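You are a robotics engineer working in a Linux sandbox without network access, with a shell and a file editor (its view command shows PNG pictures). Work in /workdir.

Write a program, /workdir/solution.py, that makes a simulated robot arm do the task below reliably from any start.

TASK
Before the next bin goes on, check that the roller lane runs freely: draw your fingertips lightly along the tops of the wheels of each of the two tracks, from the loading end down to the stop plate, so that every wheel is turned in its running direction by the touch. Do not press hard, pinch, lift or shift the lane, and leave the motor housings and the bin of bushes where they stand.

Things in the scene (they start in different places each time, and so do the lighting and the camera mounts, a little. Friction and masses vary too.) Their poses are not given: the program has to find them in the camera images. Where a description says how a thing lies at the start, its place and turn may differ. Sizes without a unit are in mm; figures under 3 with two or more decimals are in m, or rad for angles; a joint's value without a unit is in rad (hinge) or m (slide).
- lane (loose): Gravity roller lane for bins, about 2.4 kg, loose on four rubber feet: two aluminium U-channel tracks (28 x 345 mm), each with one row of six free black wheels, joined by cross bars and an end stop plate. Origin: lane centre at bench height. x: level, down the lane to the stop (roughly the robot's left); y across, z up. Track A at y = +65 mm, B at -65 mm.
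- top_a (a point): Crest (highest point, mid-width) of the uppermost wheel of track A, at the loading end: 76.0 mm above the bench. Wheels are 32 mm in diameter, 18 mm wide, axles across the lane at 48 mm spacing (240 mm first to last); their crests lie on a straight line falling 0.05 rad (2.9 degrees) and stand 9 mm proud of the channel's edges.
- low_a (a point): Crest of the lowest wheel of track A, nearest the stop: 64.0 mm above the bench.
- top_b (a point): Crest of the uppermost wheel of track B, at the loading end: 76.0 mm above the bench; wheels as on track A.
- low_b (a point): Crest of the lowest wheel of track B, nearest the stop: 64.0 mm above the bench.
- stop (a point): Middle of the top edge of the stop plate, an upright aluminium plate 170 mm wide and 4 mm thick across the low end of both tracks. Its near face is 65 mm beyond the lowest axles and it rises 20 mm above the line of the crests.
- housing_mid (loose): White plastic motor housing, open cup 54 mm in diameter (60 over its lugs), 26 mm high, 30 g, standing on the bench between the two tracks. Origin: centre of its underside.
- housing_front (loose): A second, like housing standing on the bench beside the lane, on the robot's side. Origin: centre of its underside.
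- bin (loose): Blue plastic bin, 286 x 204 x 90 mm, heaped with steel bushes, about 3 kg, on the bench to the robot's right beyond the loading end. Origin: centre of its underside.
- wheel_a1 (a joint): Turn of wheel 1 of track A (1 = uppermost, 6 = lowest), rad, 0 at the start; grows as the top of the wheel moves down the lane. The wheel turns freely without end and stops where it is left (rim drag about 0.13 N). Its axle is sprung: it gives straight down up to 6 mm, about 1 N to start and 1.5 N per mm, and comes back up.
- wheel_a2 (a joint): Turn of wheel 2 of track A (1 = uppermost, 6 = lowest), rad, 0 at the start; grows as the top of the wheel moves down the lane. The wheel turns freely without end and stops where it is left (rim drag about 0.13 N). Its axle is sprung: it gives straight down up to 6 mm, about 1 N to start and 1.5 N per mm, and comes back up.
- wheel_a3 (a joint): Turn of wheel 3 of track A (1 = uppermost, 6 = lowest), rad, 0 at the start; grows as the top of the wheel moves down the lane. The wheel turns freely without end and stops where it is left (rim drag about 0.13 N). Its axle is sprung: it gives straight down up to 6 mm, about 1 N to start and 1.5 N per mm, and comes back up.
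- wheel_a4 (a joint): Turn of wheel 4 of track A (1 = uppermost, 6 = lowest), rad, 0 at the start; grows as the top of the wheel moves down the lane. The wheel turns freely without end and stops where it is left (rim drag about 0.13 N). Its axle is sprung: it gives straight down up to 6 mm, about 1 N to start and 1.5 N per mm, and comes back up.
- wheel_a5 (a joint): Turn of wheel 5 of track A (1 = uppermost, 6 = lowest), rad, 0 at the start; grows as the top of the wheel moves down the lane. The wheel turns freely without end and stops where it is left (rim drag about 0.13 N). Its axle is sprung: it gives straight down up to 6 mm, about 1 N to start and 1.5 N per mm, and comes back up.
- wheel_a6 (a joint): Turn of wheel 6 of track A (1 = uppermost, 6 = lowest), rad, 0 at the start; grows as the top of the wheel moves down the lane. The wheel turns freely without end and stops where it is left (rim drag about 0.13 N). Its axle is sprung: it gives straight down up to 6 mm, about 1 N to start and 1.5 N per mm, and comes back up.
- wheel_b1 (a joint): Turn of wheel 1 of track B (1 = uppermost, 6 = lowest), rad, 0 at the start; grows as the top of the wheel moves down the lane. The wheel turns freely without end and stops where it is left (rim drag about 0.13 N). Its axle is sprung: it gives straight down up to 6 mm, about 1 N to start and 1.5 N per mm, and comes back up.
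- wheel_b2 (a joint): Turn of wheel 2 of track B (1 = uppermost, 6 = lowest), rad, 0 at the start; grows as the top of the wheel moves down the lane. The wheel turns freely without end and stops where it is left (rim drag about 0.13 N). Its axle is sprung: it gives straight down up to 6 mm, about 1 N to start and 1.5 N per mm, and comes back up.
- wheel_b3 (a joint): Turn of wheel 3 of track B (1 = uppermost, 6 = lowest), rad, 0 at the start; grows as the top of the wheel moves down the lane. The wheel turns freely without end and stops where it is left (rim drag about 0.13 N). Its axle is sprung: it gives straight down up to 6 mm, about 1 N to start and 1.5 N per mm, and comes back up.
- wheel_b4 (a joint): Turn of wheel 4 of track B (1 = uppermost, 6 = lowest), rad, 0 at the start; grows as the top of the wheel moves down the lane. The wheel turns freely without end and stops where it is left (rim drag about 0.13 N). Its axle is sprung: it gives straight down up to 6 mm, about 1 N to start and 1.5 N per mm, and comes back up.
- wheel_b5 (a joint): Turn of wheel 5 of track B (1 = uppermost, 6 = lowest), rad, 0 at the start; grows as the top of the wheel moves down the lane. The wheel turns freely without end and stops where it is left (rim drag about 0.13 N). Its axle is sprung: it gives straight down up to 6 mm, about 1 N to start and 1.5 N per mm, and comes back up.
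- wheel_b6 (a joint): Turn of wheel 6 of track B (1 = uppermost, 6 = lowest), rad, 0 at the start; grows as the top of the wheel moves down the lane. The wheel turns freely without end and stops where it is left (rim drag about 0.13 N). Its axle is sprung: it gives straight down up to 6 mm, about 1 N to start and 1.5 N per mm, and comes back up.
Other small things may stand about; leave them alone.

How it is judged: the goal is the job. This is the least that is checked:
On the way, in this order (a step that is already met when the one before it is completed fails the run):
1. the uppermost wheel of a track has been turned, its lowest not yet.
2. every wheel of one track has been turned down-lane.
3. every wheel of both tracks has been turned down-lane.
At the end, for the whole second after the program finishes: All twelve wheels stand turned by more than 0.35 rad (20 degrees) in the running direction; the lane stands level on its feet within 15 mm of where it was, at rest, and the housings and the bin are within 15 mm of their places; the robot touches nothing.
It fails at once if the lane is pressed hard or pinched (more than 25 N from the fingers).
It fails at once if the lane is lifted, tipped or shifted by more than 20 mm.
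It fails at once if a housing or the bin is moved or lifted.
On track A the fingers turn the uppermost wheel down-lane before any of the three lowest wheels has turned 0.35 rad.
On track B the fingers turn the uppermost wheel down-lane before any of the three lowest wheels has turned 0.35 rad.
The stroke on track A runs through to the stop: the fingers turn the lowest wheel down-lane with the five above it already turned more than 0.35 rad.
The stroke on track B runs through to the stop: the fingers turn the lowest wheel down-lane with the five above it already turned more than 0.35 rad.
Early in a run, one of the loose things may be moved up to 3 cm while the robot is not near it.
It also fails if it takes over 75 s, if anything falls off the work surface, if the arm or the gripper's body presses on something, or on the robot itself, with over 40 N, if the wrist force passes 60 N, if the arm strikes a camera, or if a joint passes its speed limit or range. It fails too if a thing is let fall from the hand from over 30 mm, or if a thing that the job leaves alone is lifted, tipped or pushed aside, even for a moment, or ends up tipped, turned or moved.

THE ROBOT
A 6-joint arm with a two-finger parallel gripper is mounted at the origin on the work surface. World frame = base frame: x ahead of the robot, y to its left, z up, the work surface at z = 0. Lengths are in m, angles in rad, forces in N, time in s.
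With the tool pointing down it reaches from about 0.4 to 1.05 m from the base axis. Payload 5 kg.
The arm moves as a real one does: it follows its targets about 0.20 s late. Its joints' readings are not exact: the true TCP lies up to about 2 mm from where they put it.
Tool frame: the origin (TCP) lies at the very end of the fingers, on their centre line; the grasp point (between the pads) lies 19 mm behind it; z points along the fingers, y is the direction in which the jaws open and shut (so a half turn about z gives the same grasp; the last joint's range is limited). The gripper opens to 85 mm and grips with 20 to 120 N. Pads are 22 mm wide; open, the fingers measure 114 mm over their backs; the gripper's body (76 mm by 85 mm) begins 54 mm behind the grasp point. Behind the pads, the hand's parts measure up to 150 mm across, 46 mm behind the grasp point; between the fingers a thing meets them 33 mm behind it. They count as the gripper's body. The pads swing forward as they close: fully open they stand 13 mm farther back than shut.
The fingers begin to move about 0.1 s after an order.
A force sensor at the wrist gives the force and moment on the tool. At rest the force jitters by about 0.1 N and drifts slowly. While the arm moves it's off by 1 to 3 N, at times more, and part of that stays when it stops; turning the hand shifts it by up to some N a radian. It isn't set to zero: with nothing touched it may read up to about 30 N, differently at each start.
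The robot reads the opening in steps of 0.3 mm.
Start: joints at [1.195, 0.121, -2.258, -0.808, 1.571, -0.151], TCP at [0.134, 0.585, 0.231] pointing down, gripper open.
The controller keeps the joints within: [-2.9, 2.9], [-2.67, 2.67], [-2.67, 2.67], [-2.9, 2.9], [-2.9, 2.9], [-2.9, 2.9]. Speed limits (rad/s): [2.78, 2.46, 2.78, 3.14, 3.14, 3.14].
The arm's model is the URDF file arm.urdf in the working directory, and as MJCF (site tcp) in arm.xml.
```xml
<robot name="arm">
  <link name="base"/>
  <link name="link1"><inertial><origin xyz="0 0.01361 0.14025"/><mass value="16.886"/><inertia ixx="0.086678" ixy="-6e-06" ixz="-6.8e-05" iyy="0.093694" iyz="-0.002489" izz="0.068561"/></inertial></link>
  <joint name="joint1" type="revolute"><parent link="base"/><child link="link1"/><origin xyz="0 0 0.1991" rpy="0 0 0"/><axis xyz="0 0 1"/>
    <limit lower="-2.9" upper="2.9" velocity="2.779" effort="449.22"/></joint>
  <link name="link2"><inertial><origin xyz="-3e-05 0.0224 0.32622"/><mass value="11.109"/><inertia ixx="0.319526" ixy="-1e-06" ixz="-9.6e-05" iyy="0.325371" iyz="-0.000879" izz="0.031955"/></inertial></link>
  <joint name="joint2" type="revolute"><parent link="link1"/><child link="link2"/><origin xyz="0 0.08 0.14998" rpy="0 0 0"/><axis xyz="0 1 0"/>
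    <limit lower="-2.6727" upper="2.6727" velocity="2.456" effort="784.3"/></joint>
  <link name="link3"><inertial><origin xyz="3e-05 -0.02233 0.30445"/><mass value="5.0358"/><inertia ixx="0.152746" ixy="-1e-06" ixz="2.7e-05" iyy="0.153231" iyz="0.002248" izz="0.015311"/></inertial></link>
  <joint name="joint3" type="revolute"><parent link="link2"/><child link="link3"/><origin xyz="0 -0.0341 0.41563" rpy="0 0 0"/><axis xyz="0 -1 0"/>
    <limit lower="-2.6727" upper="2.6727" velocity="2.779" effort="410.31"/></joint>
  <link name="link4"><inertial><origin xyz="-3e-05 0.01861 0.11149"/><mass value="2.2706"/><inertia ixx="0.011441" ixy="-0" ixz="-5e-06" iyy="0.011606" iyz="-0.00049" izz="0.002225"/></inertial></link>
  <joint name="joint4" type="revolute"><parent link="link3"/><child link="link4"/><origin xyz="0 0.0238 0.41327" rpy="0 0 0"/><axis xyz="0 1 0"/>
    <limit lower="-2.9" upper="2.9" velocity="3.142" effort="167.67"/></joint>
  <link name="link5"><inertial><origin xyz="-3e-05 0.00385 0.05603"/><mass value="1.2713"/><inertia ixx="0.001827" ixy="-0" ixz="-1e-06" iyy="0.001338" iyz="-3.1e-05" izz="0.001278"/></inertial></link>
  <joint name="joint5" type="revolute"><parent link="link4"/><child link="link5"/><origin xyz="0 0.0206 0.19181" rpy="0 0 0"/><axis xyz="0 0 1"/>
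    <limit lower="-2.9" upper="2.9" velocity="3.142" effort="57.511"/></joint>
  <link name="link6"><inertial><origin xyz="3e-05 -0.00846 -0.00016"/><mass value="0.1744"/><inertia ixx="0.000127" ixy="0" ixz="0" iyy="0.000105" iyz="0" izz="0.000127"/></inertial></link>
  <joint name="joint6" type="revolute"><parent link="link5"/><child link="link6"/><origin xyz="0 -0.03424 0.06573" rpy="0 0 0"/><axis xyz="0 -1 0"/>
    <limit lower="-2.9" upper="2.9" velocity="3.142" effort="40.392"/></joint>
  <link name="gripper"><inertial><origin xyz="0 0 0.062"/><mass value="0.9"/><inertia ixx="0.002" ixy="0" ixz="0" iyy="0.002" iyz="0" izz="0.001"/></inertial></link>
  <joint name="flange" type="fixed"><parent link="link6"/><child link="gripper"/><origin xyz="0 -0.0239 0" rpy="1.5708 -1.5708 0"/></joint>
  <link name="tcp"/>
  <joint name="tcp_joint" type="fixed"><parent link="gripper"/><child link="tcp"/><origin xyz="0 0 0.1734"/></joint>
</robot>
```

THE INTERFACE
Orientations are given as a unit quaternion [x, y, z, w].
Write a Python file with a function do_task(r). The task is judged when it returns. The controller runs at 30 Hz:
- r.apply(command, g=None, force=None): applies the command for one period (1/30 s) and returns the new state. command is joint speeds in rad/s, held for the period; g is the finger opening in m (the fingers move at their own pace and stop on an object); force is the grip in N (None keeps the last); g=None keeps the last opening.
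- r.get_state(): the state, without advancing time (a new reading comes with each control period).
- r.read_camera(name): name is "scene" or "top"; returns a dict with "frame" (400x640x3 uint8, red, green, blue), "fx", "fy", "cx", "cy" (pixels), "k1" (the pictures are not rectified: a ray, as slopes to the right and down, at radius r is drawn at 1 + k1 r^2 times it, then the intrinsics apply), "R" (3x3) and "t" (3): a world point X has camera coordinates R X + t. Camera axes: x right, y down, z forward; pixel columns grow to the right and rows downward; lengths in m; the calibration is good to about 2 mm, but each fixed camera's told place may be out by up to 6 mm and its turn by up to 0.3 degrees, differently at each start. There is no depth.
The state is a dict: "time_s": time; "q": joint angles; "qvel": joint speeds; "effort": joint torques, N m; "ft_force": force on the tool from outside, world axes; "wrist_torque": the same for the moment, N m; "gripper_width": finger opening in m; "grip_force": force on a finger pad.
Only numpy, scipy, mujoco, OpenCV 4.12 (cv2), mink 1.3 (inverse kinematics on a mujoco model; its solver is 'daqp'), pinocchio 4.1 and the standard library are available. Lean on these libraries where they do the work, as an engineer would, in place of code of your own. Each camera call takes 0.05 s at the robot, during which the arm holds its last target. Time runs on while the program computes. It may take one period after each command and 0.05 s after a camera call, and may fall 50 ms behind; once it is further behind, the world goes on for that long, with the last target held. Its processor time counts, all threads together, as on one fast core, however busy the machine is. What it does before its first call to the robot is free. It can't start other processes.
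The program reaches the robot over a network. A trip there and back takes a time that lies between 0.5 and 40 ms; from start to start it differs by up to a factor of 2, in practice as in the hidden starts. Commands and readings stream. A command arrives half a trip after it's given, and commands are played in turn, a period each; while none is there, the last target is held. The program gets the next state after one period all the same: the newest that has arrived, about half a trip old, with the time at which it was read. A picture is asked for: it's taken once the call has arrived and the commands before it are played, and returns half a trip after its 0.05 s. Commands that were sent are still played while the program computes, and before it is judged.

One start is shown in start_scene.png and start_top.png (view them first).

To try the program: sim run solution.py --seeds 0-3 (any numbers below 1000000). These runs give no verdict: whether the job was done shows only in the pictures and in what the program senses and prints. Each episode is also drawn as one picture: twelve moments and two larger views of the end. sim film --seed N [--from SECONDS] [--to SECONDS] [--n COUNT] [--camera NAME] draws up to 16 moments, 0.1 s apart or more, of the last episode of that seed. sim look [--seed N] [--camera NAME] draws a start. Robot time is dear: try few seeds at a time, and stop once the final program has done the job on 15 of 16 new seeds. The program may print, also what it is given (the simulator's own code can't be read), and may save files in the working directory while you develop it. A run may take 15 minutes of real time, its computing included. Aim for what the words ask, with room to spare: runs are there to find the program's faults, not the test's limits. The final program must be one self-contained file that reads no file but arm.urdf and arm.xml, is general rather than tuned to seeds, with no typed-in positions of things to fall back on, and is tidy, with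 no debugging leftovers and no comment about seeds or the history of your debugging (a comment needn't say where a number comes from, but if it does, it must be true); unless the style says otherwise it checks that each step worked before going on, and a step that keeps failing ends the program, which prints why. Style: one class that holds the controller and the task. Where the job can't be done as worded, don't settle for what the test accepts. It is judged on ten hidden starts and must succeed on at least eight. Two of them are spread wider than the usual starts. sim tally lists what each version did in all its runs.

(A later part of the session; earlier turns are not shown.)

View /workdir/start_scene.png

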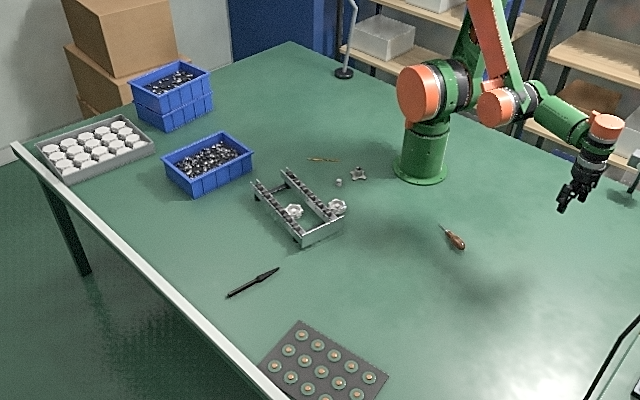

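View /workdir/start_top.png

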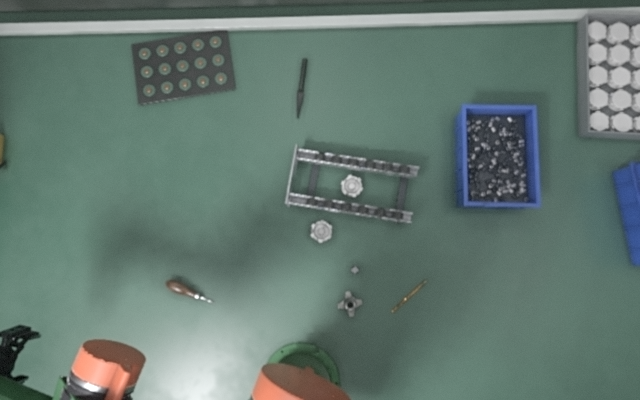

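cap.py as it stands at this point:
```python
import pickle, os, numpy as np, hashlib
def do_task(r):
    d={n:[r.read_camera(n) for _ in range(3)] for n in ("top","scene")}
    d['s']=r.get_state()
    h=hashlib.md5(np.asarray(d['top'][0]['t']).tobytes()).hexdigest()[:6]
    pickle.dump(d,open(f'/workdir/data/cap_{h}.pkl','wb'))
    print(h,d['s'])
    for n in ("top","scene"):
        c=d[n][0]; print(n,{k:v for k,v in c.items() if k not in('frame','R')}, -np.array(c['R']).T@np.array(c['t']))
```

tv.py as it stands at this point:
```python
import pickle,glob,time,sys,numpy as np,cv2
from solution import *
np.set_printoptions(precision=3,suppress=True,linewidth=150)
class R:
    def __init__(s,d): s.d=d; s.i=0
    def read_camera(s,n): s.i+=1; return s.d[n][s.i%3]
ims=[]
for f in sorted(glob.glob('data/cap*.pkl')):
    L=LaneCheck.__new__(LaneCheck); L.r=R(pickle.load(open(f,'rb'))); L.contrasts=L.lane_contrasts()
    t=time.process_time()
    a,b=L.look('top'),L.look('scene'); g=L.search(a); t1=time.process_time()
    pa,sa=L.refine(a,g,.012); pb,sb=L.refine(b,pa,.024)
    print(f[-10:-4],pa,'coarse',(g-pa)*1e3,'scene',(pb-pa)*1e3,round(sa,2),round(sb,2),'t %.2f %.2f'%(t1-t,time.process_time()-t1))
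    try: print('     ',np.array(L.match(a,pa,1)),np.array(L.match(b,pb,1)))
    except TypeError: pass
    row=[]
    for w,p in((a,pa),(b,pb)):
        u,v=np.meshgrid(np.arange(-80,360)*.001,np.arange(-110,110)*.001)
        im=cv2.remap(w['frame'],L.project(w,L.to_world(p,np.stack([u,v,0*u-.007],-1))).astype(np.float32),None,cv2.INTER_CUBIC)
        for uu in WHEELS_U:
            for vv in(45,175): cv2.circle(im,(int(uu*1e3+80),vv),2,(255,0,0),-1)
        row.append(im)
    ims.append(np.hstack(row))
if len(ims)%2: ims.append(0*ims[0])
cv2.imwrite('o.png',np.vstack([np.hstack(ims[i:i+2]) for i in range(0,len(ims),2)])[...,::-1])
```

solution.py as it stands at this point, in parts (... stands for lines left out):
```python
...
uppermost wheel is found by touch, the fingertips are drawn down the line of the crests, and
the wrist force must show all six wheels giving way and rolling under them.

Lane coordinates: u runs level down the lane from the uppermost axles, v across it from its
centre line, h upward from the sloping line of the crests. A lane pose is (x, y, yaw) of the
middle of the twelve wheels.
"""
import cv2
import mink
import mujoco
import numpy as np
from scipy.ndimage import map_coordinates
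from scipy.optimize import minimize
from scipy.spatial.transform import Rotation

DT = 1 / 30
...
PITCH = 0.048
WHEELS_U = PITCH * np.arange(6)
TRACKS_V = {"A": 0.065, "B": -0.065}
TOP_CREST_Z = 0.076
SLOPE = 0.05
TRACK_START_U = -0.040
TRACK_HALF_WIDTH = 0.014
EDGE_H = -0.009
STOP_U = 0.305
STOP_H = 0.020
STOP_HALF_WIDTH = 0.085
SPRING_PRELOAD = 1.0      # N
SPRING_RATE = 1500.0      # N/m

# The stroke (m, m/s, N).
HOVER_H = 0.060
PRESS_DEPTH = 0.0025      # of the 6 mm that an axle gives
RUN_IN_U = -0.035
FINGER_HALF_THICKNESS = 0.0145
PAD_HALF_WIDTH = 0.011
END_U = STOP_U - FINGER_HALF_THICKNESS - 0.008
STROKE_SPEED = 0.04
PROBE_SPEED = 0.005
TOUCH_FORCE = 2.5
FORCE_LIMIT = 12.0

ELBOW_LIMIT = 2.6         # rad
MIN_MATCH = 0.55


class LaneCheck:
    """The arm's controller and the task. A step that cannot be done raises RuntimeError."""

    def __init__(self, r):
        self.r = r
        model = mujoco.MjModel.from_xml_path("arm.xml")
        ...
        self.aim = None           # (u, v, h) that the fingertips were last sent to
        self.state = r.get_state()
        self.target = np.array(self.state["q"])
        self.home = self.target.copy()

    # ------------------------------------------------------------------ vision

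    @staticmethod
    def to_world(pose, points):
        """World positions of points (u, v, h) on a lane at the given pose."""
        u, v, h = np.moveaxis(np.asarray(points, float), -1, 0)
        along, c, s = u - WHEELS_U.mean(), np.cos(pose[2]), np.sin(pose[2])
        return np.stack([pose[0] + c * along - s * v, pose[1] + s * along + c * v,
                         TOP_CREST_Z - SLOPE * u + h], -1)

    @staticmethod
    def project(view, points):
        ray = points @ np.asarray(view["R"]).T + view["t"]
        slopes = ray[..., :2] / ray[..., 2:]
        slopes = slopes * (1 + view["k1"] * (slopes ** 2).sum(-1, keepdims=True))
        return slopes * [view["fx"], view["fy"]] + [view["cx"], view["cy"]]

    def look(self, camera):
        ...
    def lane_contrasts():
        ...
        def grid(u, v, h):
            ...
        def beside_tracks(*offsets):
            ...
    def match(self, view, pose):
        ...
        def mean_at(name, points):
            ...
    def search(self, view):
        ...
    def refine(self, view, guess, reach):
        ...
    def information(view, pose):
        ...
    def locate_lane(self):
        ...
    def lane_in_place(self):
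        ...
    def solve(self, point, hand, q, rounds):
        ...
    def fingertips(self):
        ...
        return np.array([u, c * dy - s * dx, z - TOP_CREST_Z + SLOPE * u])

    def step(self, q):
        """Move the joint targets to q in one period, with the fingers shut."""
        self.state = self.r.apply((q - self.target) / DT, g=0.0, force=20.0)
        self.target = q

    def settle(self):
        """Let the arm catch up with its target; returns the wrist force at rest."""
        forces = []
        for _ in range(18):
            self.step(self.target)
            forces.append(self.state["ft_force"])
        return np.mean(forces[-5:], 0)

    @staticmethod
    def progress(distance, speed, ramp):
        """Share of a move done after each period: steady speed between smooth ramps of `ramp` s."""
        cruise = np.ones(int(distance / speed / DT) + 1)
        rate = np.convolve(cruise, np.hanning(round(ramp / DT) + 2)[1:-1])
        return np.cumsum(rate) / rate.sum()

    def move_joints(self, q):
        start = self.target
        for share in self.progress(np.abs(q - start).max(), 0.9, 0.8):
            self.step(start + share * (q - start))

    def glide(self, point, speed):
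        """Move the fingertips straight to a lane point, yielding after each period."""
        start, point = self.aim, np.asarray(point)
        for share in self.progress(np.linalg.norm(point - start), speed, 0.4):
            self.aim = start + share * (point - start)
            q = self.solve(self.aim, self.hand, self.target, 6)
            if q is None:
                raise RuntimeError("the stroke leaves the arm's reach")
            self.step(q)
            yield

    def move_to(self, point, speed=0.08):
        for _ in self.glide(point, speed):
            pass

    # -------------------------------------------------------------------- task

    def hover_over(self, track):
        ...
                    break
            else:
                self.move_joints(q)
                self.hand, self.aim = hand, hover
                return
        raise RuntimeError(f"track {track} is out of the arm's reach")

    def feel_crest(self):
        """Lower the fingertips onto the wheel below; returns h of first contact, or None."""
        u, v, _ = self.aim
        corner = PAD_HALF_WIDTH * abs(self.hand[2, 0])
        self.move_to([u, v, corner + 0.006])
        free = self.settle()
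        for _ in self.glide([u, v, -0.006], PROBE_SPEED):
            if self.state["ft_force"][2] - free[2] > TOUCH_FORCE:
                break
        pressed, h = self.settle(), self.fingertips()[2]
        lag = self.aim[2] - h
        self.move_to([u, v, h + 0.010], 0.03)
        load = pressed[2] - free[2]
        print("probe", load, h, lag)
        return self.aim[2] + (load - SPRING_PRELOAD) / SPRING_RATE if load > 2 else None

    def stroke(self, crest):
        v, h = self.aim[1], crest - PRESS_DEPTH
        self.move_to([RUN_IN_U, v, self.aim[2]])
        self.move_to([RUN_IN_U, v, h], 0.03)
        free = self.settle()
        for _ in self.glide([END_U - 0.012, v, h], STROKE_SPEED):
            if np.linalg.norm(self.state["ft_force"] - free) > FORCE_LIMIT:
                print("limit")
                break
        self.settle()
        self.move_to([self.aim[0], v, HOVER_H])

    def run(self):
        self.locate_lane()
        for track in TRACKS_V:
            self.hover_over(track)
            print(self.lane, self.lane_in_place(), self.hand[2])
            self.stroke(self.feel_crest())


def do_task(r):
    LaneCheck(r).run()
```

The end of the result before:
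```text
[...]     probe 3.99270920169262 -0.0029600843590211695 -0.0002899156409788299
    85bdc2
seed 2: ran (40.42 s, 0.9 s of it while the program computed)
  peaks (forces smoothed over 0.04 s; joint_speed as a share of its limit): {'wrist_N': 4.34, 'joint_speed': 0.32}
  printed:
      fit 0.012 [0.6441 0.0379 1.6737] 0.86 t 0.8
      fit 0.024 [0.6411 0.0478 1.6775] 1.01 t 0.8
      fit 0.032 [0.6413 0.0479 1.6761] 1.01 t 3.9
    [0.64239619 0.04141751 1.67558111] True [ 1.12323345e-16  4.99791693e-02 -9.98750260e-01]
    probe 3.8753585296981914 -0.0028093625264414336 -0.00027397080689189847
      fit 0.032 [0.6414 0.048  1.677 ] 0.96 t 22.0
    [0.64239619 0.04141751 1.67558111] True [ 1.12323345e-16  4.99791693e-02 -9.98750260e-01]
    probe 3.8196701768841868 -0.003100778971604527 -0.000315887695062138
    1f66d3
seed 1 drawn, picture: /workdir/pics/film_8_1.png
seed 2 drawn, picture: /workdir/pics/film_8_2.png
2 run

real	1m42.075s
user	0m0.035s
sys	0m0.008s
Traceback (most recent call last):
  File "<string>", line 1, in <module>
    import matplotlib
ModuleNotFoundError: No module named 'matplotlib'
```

```bash
cd /workdir; cat > pl.py <<'E'
import sys,numpy as np,cv2
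rows=[]
for h in sys.argv[1:]:
    L=np.load(f'data/log_{h}.npy'); im=np.full((420,1900,3),255,np.uint8)
    t=(L[:,0]-L[0,0])/(L[-1,0]-L[0,0])*1890; F=L[:,7:10]-L[0,7:10]; y=L[:,13]
    for k in range(-5,9): cv2.line(im,(0,260-30*k),(1900,260-30*k),(150,)*3 if k==0 else (225,)*3); cv2.putText(im,str(k),(0,260-30*k),0,.4,(0,0,0))
    for val,c in((F[:,0]*np.cos(y)+F[:,1]*np.sin(y),(0,0,255)),(-F[:,0]*np.sin(y)+F[:,1]*np.cos(y),(0,180,0)),(F[:,2],(255,0,0)),(L[:,3]*1e3,(0,0,0)),(L[:,6]*1e3,(160,160,160)),(L[:,1]/.048,(200,0,200))):
        cv2.polylines(im,[np.c_[t,260-30*val].astype(np.int32)],False,c,1,cv2.LINE_AA)
    cv2.putText(im,h,(40,410),0,.6,(0,0,0)); rows.append(im)
cv2.imwrite('p.png',np.vstack(rows))
E
python3 pl.py 85bdc2 1f66d3
```

View /workdir/p.png

View /workdir/pics/film_8_1.png

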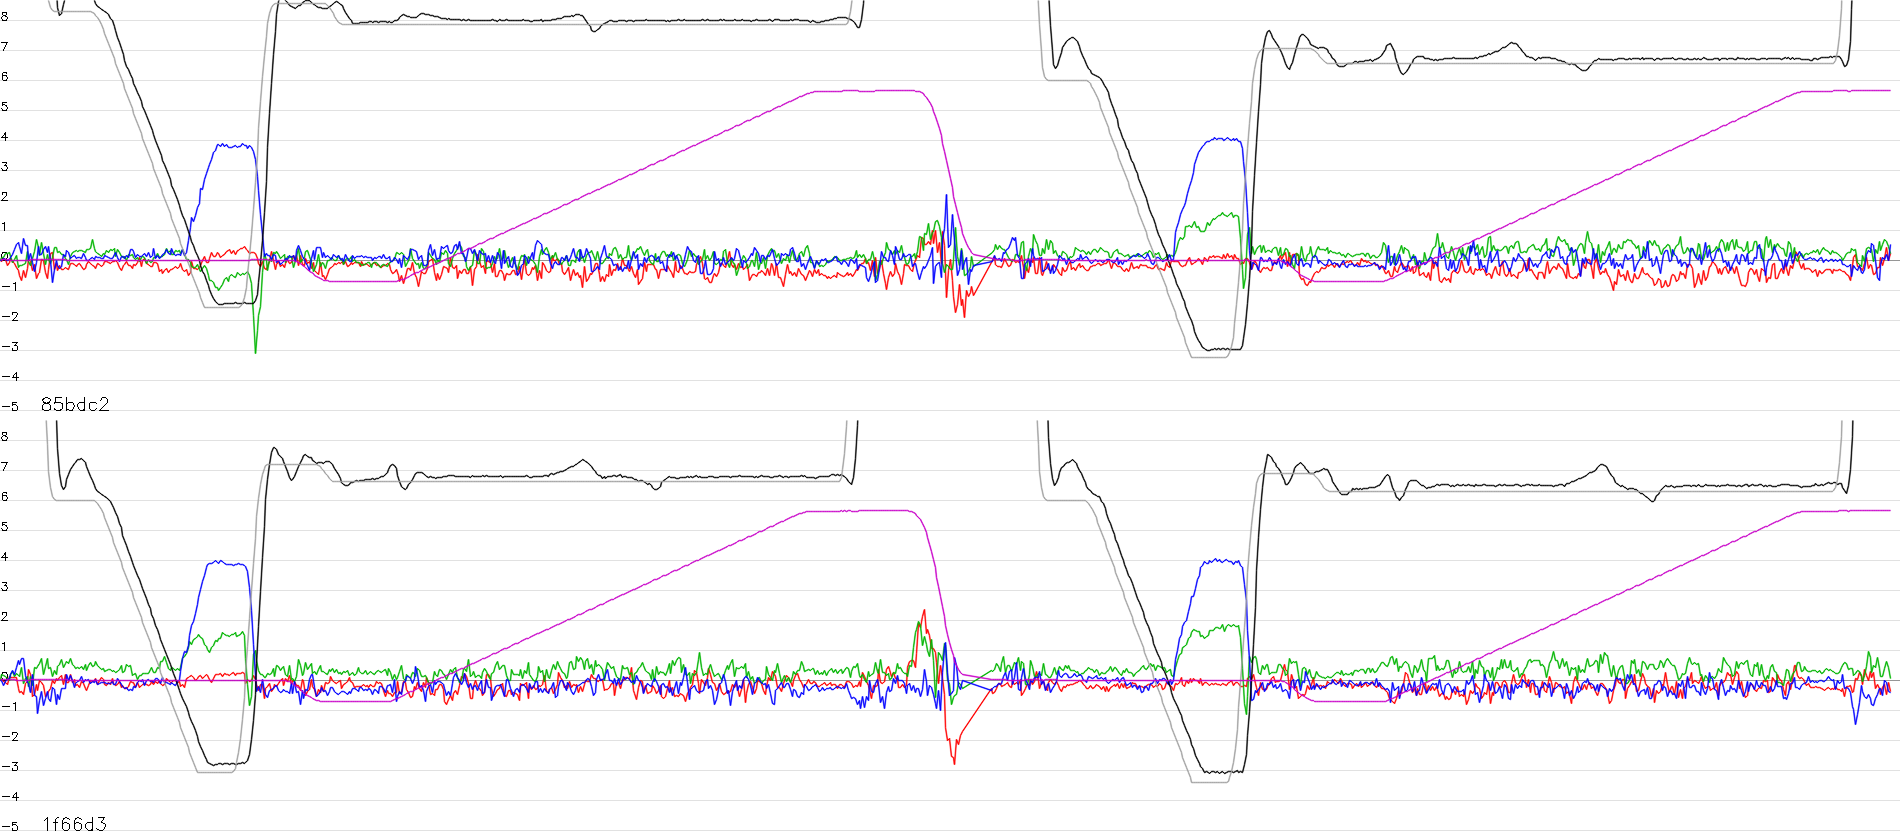

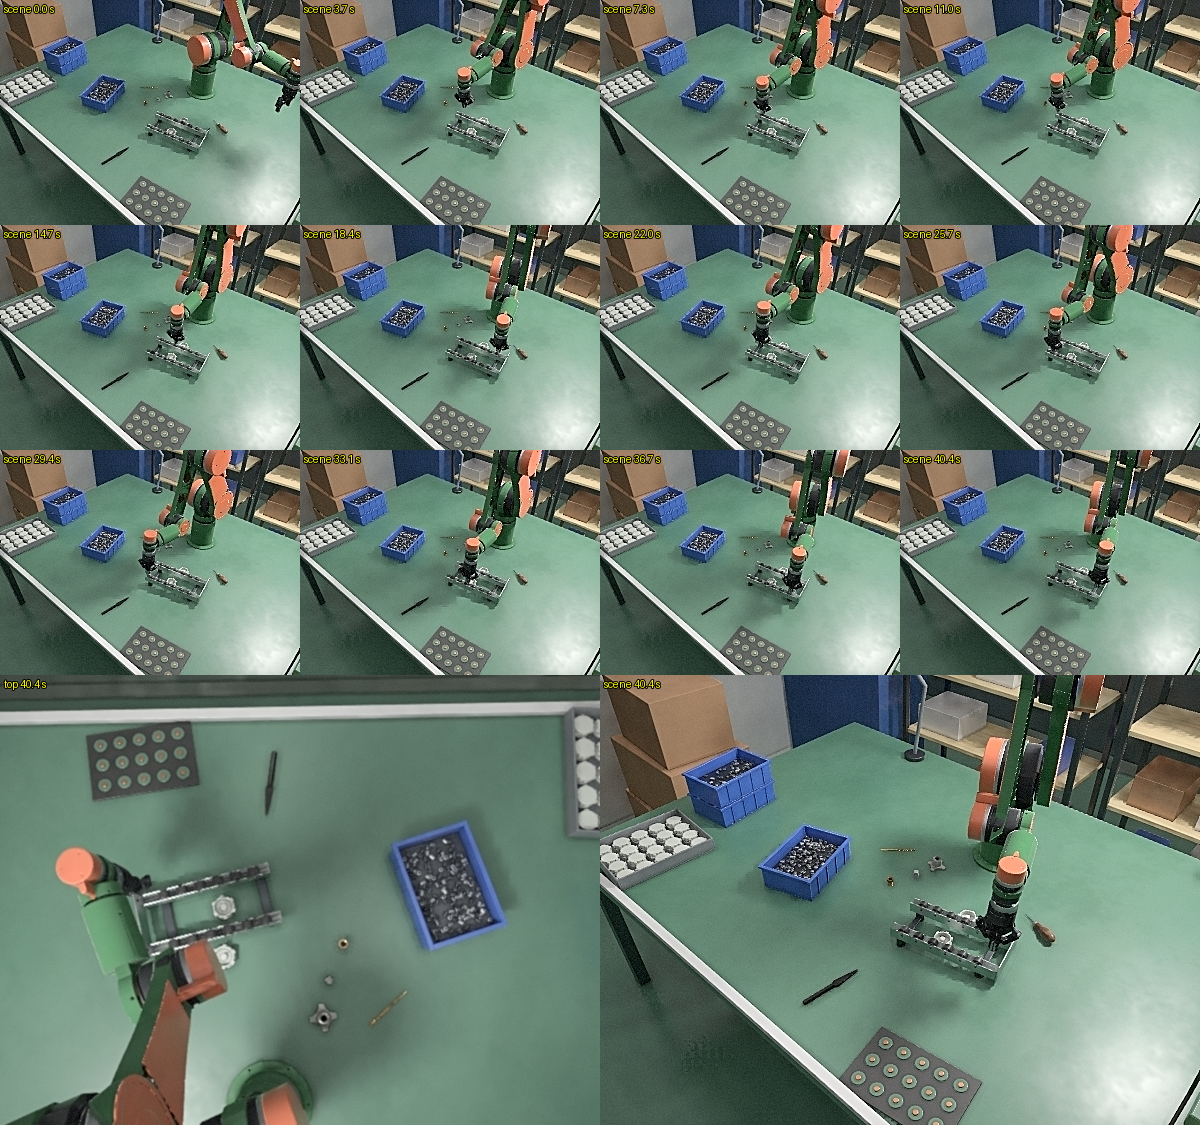

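```bash
cd /workdir; python3 - <<'E'
s=open('solution.py').read()
s=s[:s.index('    def feel_crest')]+'''    def feel_crest(self):
        """Lower the fingertips onto the wheel below and lift them; returns h of its crest, or None."""
        u, v, _ = self.aim
        corner = PAD_HALF_WIDTH * abs(self.hand[2, 0])
        self.move_to([u, v, corner + 0.006])
        free = self.settle()
        for _ in self.glide([u, v, -0.007], PROBE_SPEED):
            if self.state["ft_force"][2] - free[2] > TOUCH_FORCE:
                break
        load, h = self.settle()[2] - free[2], self.aim[2]
        self.move_to([u, v, h + 0.010], 0.03)
        return h + (load - SPRING_PRELOAD) / SPRING_RATE if MIN_LOAD < load < FORCE_LIMIT else None

    def draw(self, end_u, free):
        """Draw the fingertips on to end_u; returns rows of (u, upward force, force against the motion)."""
        down_lane = np.array([np.cos(self.lane[2]), np.sin(self.lane[2]), -SLOPE])
        trace = []
        for _ in chain(self.glide([end_u, *self.aim[1:]], STROKE_SPEED), self.hold(0.2)):
            force = self.state["ft_force"] - free
            if np.linalg.norm(force) > FORCE_LIMIT:
                self.move_to(self.aim + [-0.015, 0, 0.010], 0.2, ramp=0.1)
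                return None
            trace.append([self.fingertips()[0], force[2], -force @ down_lane])
        return np.array(trace)

    def stroke(self, crest):
        """Stroke the track from before its first wheel to the stop plate.

        Returns the load and the drag felt on each wheel, or None if something blocked the way.
        """
        v = self.aim[1]
        self.move_to([RUN_IN_U, v, self.aim[2]])
        self.move_to([RUN_IN_U, v, crest - PRESS_DEPTH], 0.03)
        free = self.settle()
        trace = self.draw(RUN_OUT_U, free)
        if trace is None:
            return None
        # The phase of the wheels' bumps tells where along the lane they, and so the plate, really are.
        u, forces = trace[:, 0], trace[:, 1:]
        shift = np.angle(forces[:, 0] @ np.exp(2j * np.pi * u / PITCH)) * PITCH / (2 * np.pi)
        felt = []
        for distance in np.abs(u - shift - WHEELS_U[:, None]):
            on_wheel, in_gaps = distance < 0.006, np.abs(distance - PITCH / 2) < 0.005
            felt.append(np.median(forces[on_wheel], 0) - np.median(forces[in_gaps], 0))
        load, drag = np.transpose(felt)
        if load.min() > MIN_LOAD:
            self.draw(END_U + shift, free)
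        return load, drag

    def check_track(self, track):
        for _ in range(3):
            if self.state["time_s"] > LAST_START_TIME:
                raise RuntimeError(f"no time is left to stroke track {track}")
            self.hover_over(track)
            if not self.lane_in_place():
                print("The lane is not where it was; looking again.")
                self.locate_lane()
                continue
            crest = self.feel_crest()
            felt = None if crest is None else self.stroke(crest)
            self.move_to([self.aim[0] - 0.005, self.aim[1], HOVER_H])
            if felt is None:
                print(f"Track {track}:", "no wheel felt." if crest is None else "the stroke was blocked.")
                self.locate_lane()
                continue
            load, drag = felt
            print(f"Track {track}: load {load.round(1)} N, drag {drag.round(1)} N")
            rolled = (load > MIN_LOAD) & (drag < MAX_DRAG)
            if rolled.all():
                return
            print(f"Track {track}: wheels {np.flatnonzero(~rolled) + 1} were not felt to roll.")
        raise RuntimeError(f"track {track} did not pass in three tries")

    def run(self):
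        try:
            self.locate_lane()
            for track in TRACKS_V:
                self.check_track(track)
            self.move_joints(self.home)
            if not self.lane_in_place():
                raise RuntimeError("the lane is no longer seen in its place")
            print("Done: all twelve wheels rolled freely.")
        except RuntimeError as reason:
            print(f"Stopped: {reason}.")
        self.settle()


def do_task(r):
    LaneCheck(r).run()
'''
a=s.index('    def settle'); b=s.index('    @staticmethod\n    def progress')
s=s[:a]+'''    def hold(self, seconds):
        """Keep the target, yielding after each period."""
        for _ in range(round(seconds / DT)):
            self.step(self.target)
            yield

    def settle(self):
        """Let the arm catch up with its target; returns the wrist force at rest."""
        return np.mean([self.state["ft_force"] for _ in self.hold(0.6)][-5:], 0)

'''+s[b:]
s=s.replace('def glide(self, point, speed):','def glide(self, point, speed, ramp=0.4):').replace('speed, 0.4):\n            self.aim','speed, ramp):\n            self.aim')
s=s.replace('''def move_to(self, point, speed=0.08):
        for _ in self.glide(point, speed):''','''def move_to(self, point, speed=0.08, ramp=0.4):
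        for _ in self.glide(point, speed, ramp):''')
s=s.replace('"""\nimport cv2','"""\nfrom itertools import chain\n\nimport cv2')
s=s.replace('RUN_IN_U = -0.035\n','RUN_IN_U = -0.035\nRUN_OUT_U = 0.270\n')
s=s.replace('FORCE_LIMIT = 12.0\n','MIN_LOAD = 1.5            # a wheel under less is not counted as touched\nMAX_DRAG = 1.5            # a wheel that drags more is not counted as rolling\nFORCE_LIMIT = 12.0\n')
s=s.replace('MIN_MATCH = 0.55\n','MIN_MATCH = 0.55\nLAST_START_TIME = 55.0    # s; a track begun later could not be finished in time\n')
open('solution.py','w').write(s)
E
cat solution.py wrap.txt > dev.py; sim run dev.py --seeds 0-1; python3 pl.py 114206 85bdc2
```

View /workdir/p.png

```text
seed 0: ran (45.75 s, 1.05 s of it while the program computed)
  peaks (forces smoothed over 0.04 s; joint_speed as a share of its limit): {'wrist_N': 4.99, 'joint_speed': 0.32}
  printed:
      fit 0.012 [ 0.5357 -0.1399  0.7634] 1.24 t 0.8
      fit 0.024 [ 0.5346 -0.1258  0.7664] 1.02 t 0.8
      fit 0.032 [ 0.5346 -0.1258  0.7661] 0.96 t 4.4
    Track A: load [4.8 4.4 4.5 4.6 4.7 4.3] N, drag [ 0.4  0.1 -0.3  0.1  0.2  0.3] N
      fit 0.032 [ 0.5348 -0.1256  0.7665] 0.99 t 23.6
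    Track B: load [4.4 4.3 4.7 4.4 4.7 4.7] N, drag [ 0.1 -0.2  0.   0.  -0.1  0.2] N
      fit 0.032 [ 0.5347 -0.1258  0.7669] 1.02 t 43.5
    Done: all twelve wheels rolled freely.
    114206
seed 1: ran (44.23 s, 0.93 s of it while the program computed)
  peaks (forces smoothed over 0.04 s; joint_speed as a share of its limit): {'wrist_N': 5.53, 'joint_speed': 0.32}
  printed:
      fit 0.012 [0.4906 0.1415 1.8013] 1.09 t 0.8
      fit 0.024 [0.5038 0.139  1.8005] 1.25 t 0.8
      fit 0.032 [0.5039 0.139  1.8025] 1.07 t 3.8
    Track A: load [4.9 4.2 4.4 4.7 4.3 4.5] N, drag [0.1 0.3 0.3 0.3 0.5 0.3] N
      fit 0.032 [0.504  0.1388 1.8027] 1.05 t 22.8
    Track B: load [5.3 4.6 4.9 4.8 4.6 4.9] N, drag [ 0.3  0.3 -0.2  0.3  0.1  0.1] N
      fit 0.032 [0.5039 0.139  1.7991] 1.23 t 42.0
    Done: all twelve wheels rolled freely.
    85bdc2
seed 0 drawn, picture: /workdir/pics/film_10_0.png
seed 1 drawn, picture: /workdir/pics/film_10_1.png
2 run
```

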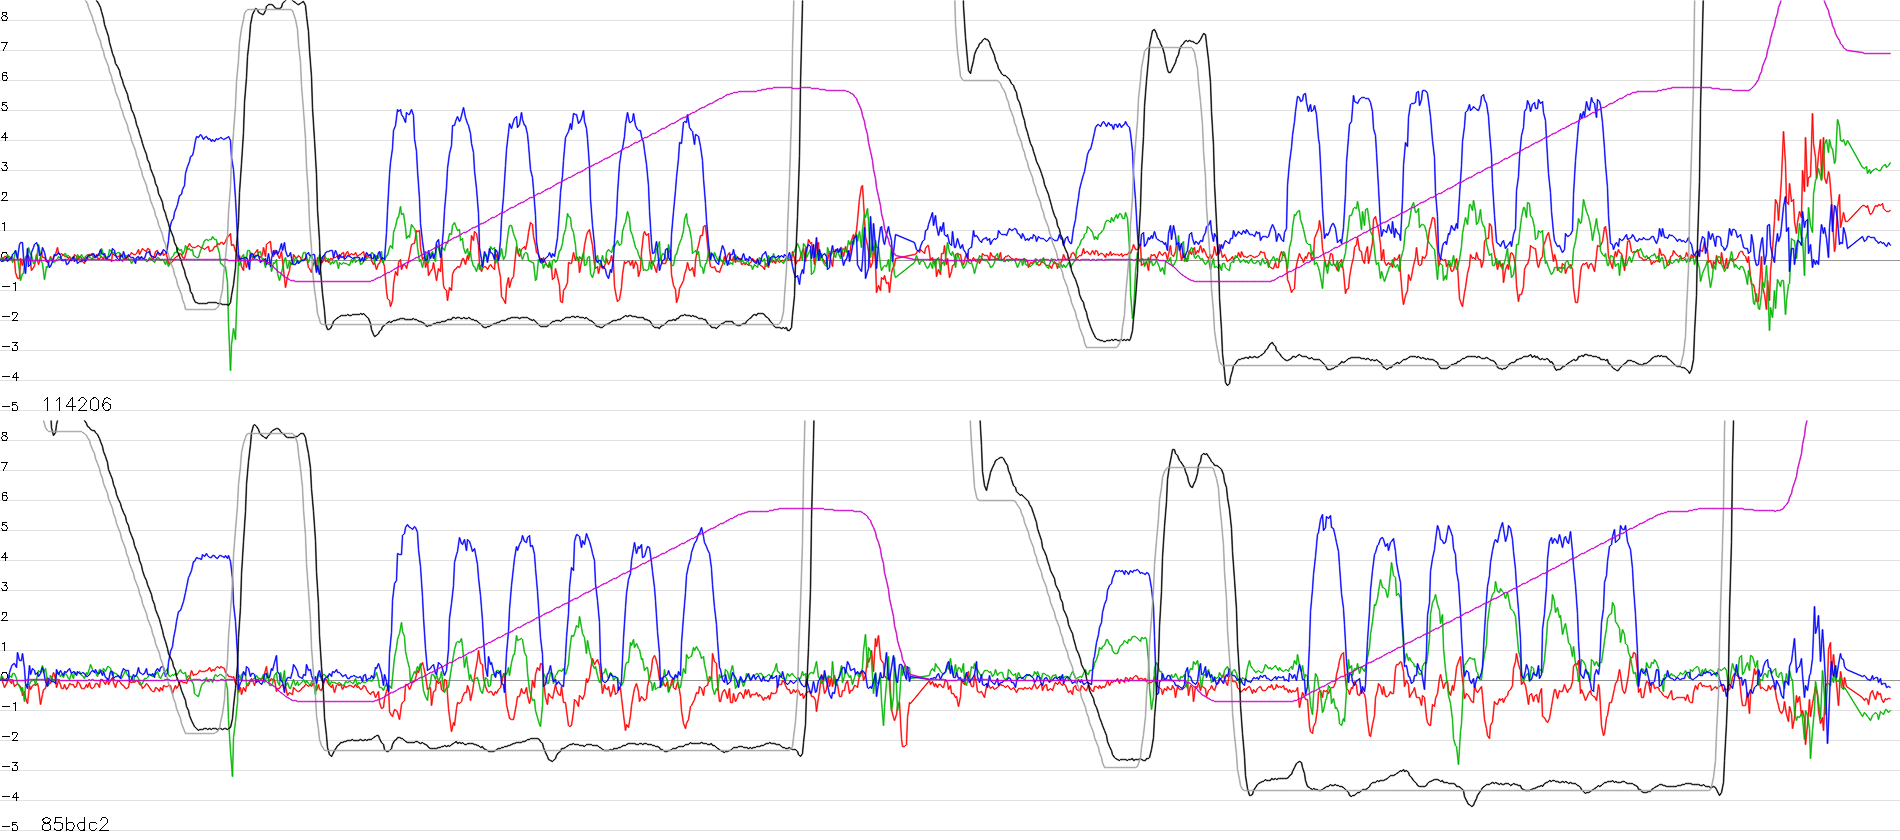

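```bash
cd /workdir; sed -i 's/LAST_START_TIME = 55.0 /LAST_START_TIME = 50.0 /' solution.py; sim run cap.py --seeds 6-19 | tail -1; python3 tv.py
cat > tr.py <<'E'
from solution import *
import itertools
class R:
    def __init__(s): s.q=np.array([1.195,0.121,-2.258,-0.808,1.571,-0.151]); s.v=0
    def get_state(s): return dict(q=s.q,time_s=0)
    def apply(s,c,**k):
        s.q=s.q+c*DT; s.v=max(s.v,abs(c).max()); s.h.append(L.fingertips()); return s.get_state()
for x,y,yaw in itertools.product((.42,.5,.75),(-.25,0,.25),(.5,1.57,2.6)):
    r=R(); r.h=[]; L=LaneCheck(r); L.lane=np.array([x,y,yaw]); o=[]
    try:
        for t in 'AB':
            r.h=[]; L.hover_over(t); o+=[np.degrees(np.arcsin(abs(L.hand[2,0]))),1e3*min(p[2] for p in r.h)]
            L.move_to([RUN_IN_U,L.aim[1],0]);L.move_to([END_U,L.aim[1],0]);L.move_to([END_U,L.aim[1],HOVER_H])
        r.h=[]; L.move_joints(L.home); o+=[1e3*min(p[2] for p in r.h)]
        print(x,y,yaw,np.round(o),round(r.v,2))
    except RuntimeError as e: print(x,y,yaw,e)
E
python3 tr.py
```

View /workdir/o.png

```text
14 run
114206 [ 0.536 -0.14   0.763] coarse [4.344 3.882 4.572] scene [-1.007 14.046  3.037] 1.24 1.02 t 0.18 0.22
1a0fa3 [0.5   0.126 1.551] coarse [-0.139 -9.757 19.808] scene [10.804 12.592 -0.544] 0.92 1.19 t 0.21 0.22
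1f66d3 [0.644 0.038 1.674] coarse [-0.115  6.111  1.833] scene [-2.973  9.869  3.796] 0.86 1.01 t 0.18 0.23
277eed [0.472 0.126 1.843] coarse [-0.196  5.655  7.055] scene [ 6.756  1.485 -2.781] 1.05 1.3 t 0.18 0.22
322c0d [0.556 0.18  1.708] coarse [-0.356  4.121  1.926] scene [ 3.221  4.844 -3.524] 0.81 1.2 t 0.17 0.27
327007 [ 0.481 -0.117  1.282] coarse [3.016 4.669 9.26 ] scene [24.523 22.585 -1.379] 0.97 0.93 t 0.20 0.32
41a599 [0.579 0.173 1.614] coarse [ 0.653  7.412 26.512] scene [ 5.881  2.114 -4.763] 0.92 0.98 t 0.18 0.24
56e1d0 [0.496 0.019 1.609] coarse [-0.287  5.427 -3.229] scene [ 0.721 -3.958 10.617] 1.01 0.93 t 0.18 0.21
6354d6 [ 0.58  -0.047  1.257] coarse [-0.483  3.437 -0.153] scene [10.909 26.075 -5.357] 0.95 0.89 t 0.18 0.30
7663fe [ 0.573 -0.052  0.835] coarse [3.122 4.469 2.741] scene [15.157 25.925 -3.432] 0.91 0.95 t 0.18 0.27
80b1cb [0.6   0.065 1.748] coarse [ 0.253  3.477 -2.448] scene [-0.647  1.614  8.788] 1.21 1.23 t 0.18 0.21
85bdc2 [0.491 0.141 1.801] coarse [-2.605  6.542 13.834] scene [13.189 -2.438 -0.789] 1.09 1.25 t 0.20 0.29
87209e [0.531 0.011 1.257] coarse [ 1.052  5.488 -0.176] scene [15.203 15.439 -1.943] 0.99 0.85 t 0.18 0.24
87e017 [0.617 0.071 1.496] coarse [-0.758  4.579  4.93 ] scene [-6.843 -2.372 -3.108] 0.79 1.25 t 0.18 0.22
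88021a [ 0.604 -0.016  1.959] coarse [ 0.291  0.316 -4.094] scene [-4.997  7.364  0.727] 0.92 1.02 t 0.18 0.26
8895a1 [0.53  0.088 1.59 ] coarse [-2.287  7.98  15.306] scene [ 4.679 10.259  2.296] 0.98 0.95 t 0.20 0.21
a66d4b [0.54  0.126 1.257] coarse [ 4.046  6.5   -0.553] scene [10.169 12.043 -2.093] 0.84 1.24 t 0.17 0.22
b18ca0 [0.575 0.006 1.536] coarse [1.258 5.527 0.221] scene [-5.003  0.55  -4.867] 0.94 0.96 t 0.17 0.21
b1cc3b [ 0.572 -0.002  1.889] coarse [  3.905 -14.378  -4.348] scene [ 13.012 -14.423  -1.483] 0.83 0.9 t 0.17 0.20
bd71f8 [ 0.557 -0.028  1.826] coarse [-1.     4.145 23.97 ] scene [ 2.586  3.94  -3.937] 1.07 0.93 t 0.18 0.23
0.42 -0.25 0.5 [27. 60.  0. 48. 60.] 0.89
0.42 -0.25 1.57 [30. 60.  0. 59. 60.] 0.9
0.42 -0.25 2.6 track A is out of the arm's reach
0.42 0 0.5 track A is out of the arm's reach
0.42 0 1.57 [30. 60.  3. 49. 60.] 0.9
0.42 0 2.6 track A is out of the arm's reach
0.42 0.25 0.5 track A is out of the arm's reach
0.42 0.25 1.57 [27. 60.  0. 48. 60.] 0.88
0.42 0.25 2.6 [27. 60.  0. 60. 60.] 0.9
0.5 -0.25 0.5 [15. 60.  0. 56. 60.] 0.89
0.5 -0.25 1.57 [15. 60.  0. 60. 60.] 0.9
0.5 -0.25 2.6 track A is out of the arm's reach
0.5 0 0.5 track A is out of the arm's reach
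0.5 0 1.57 [15. 60.  0. 60. 60.] 0.9
0.5 0 2.6 track A is out of the arm's reach
0.5 0.25 0.5 track A is out of the arm's reach
0.5 0.25 1.57 [12. 60.  0. 58. 60.] 0.89
0.5 0.25 2.6 [18. 60.  0. 60. 60.] 0.88
0.75 -0.25 0.5 [ 0. 60.  0. 60. 60.] 0.9
0.75 -0.25 1.57 [ 0. 60.  0. 60. 60.] 0.9
0.75 -0.25 2.6 [ 0. 60.  0. 56. 60.] 0.9
0.75 0 0.5 [ 0. 60.  0. 60. 60.] 0.89
0.75 0 1.57 [ 0. 60.  0. 60. 60.] 0.89
0.75 0 2.6 [ 0. 60.  0. 56. 60.] 0.9
0.75 0.25 0.5 [ 0. 60.  0. 60. 60.] 0.9
0.75 0.25 1.57 [ 0. 60.  0. 60. 60.] 0.89
0.75 0.25 2.6 [ 0. 60.  0. 58. 60.] 0.9
```

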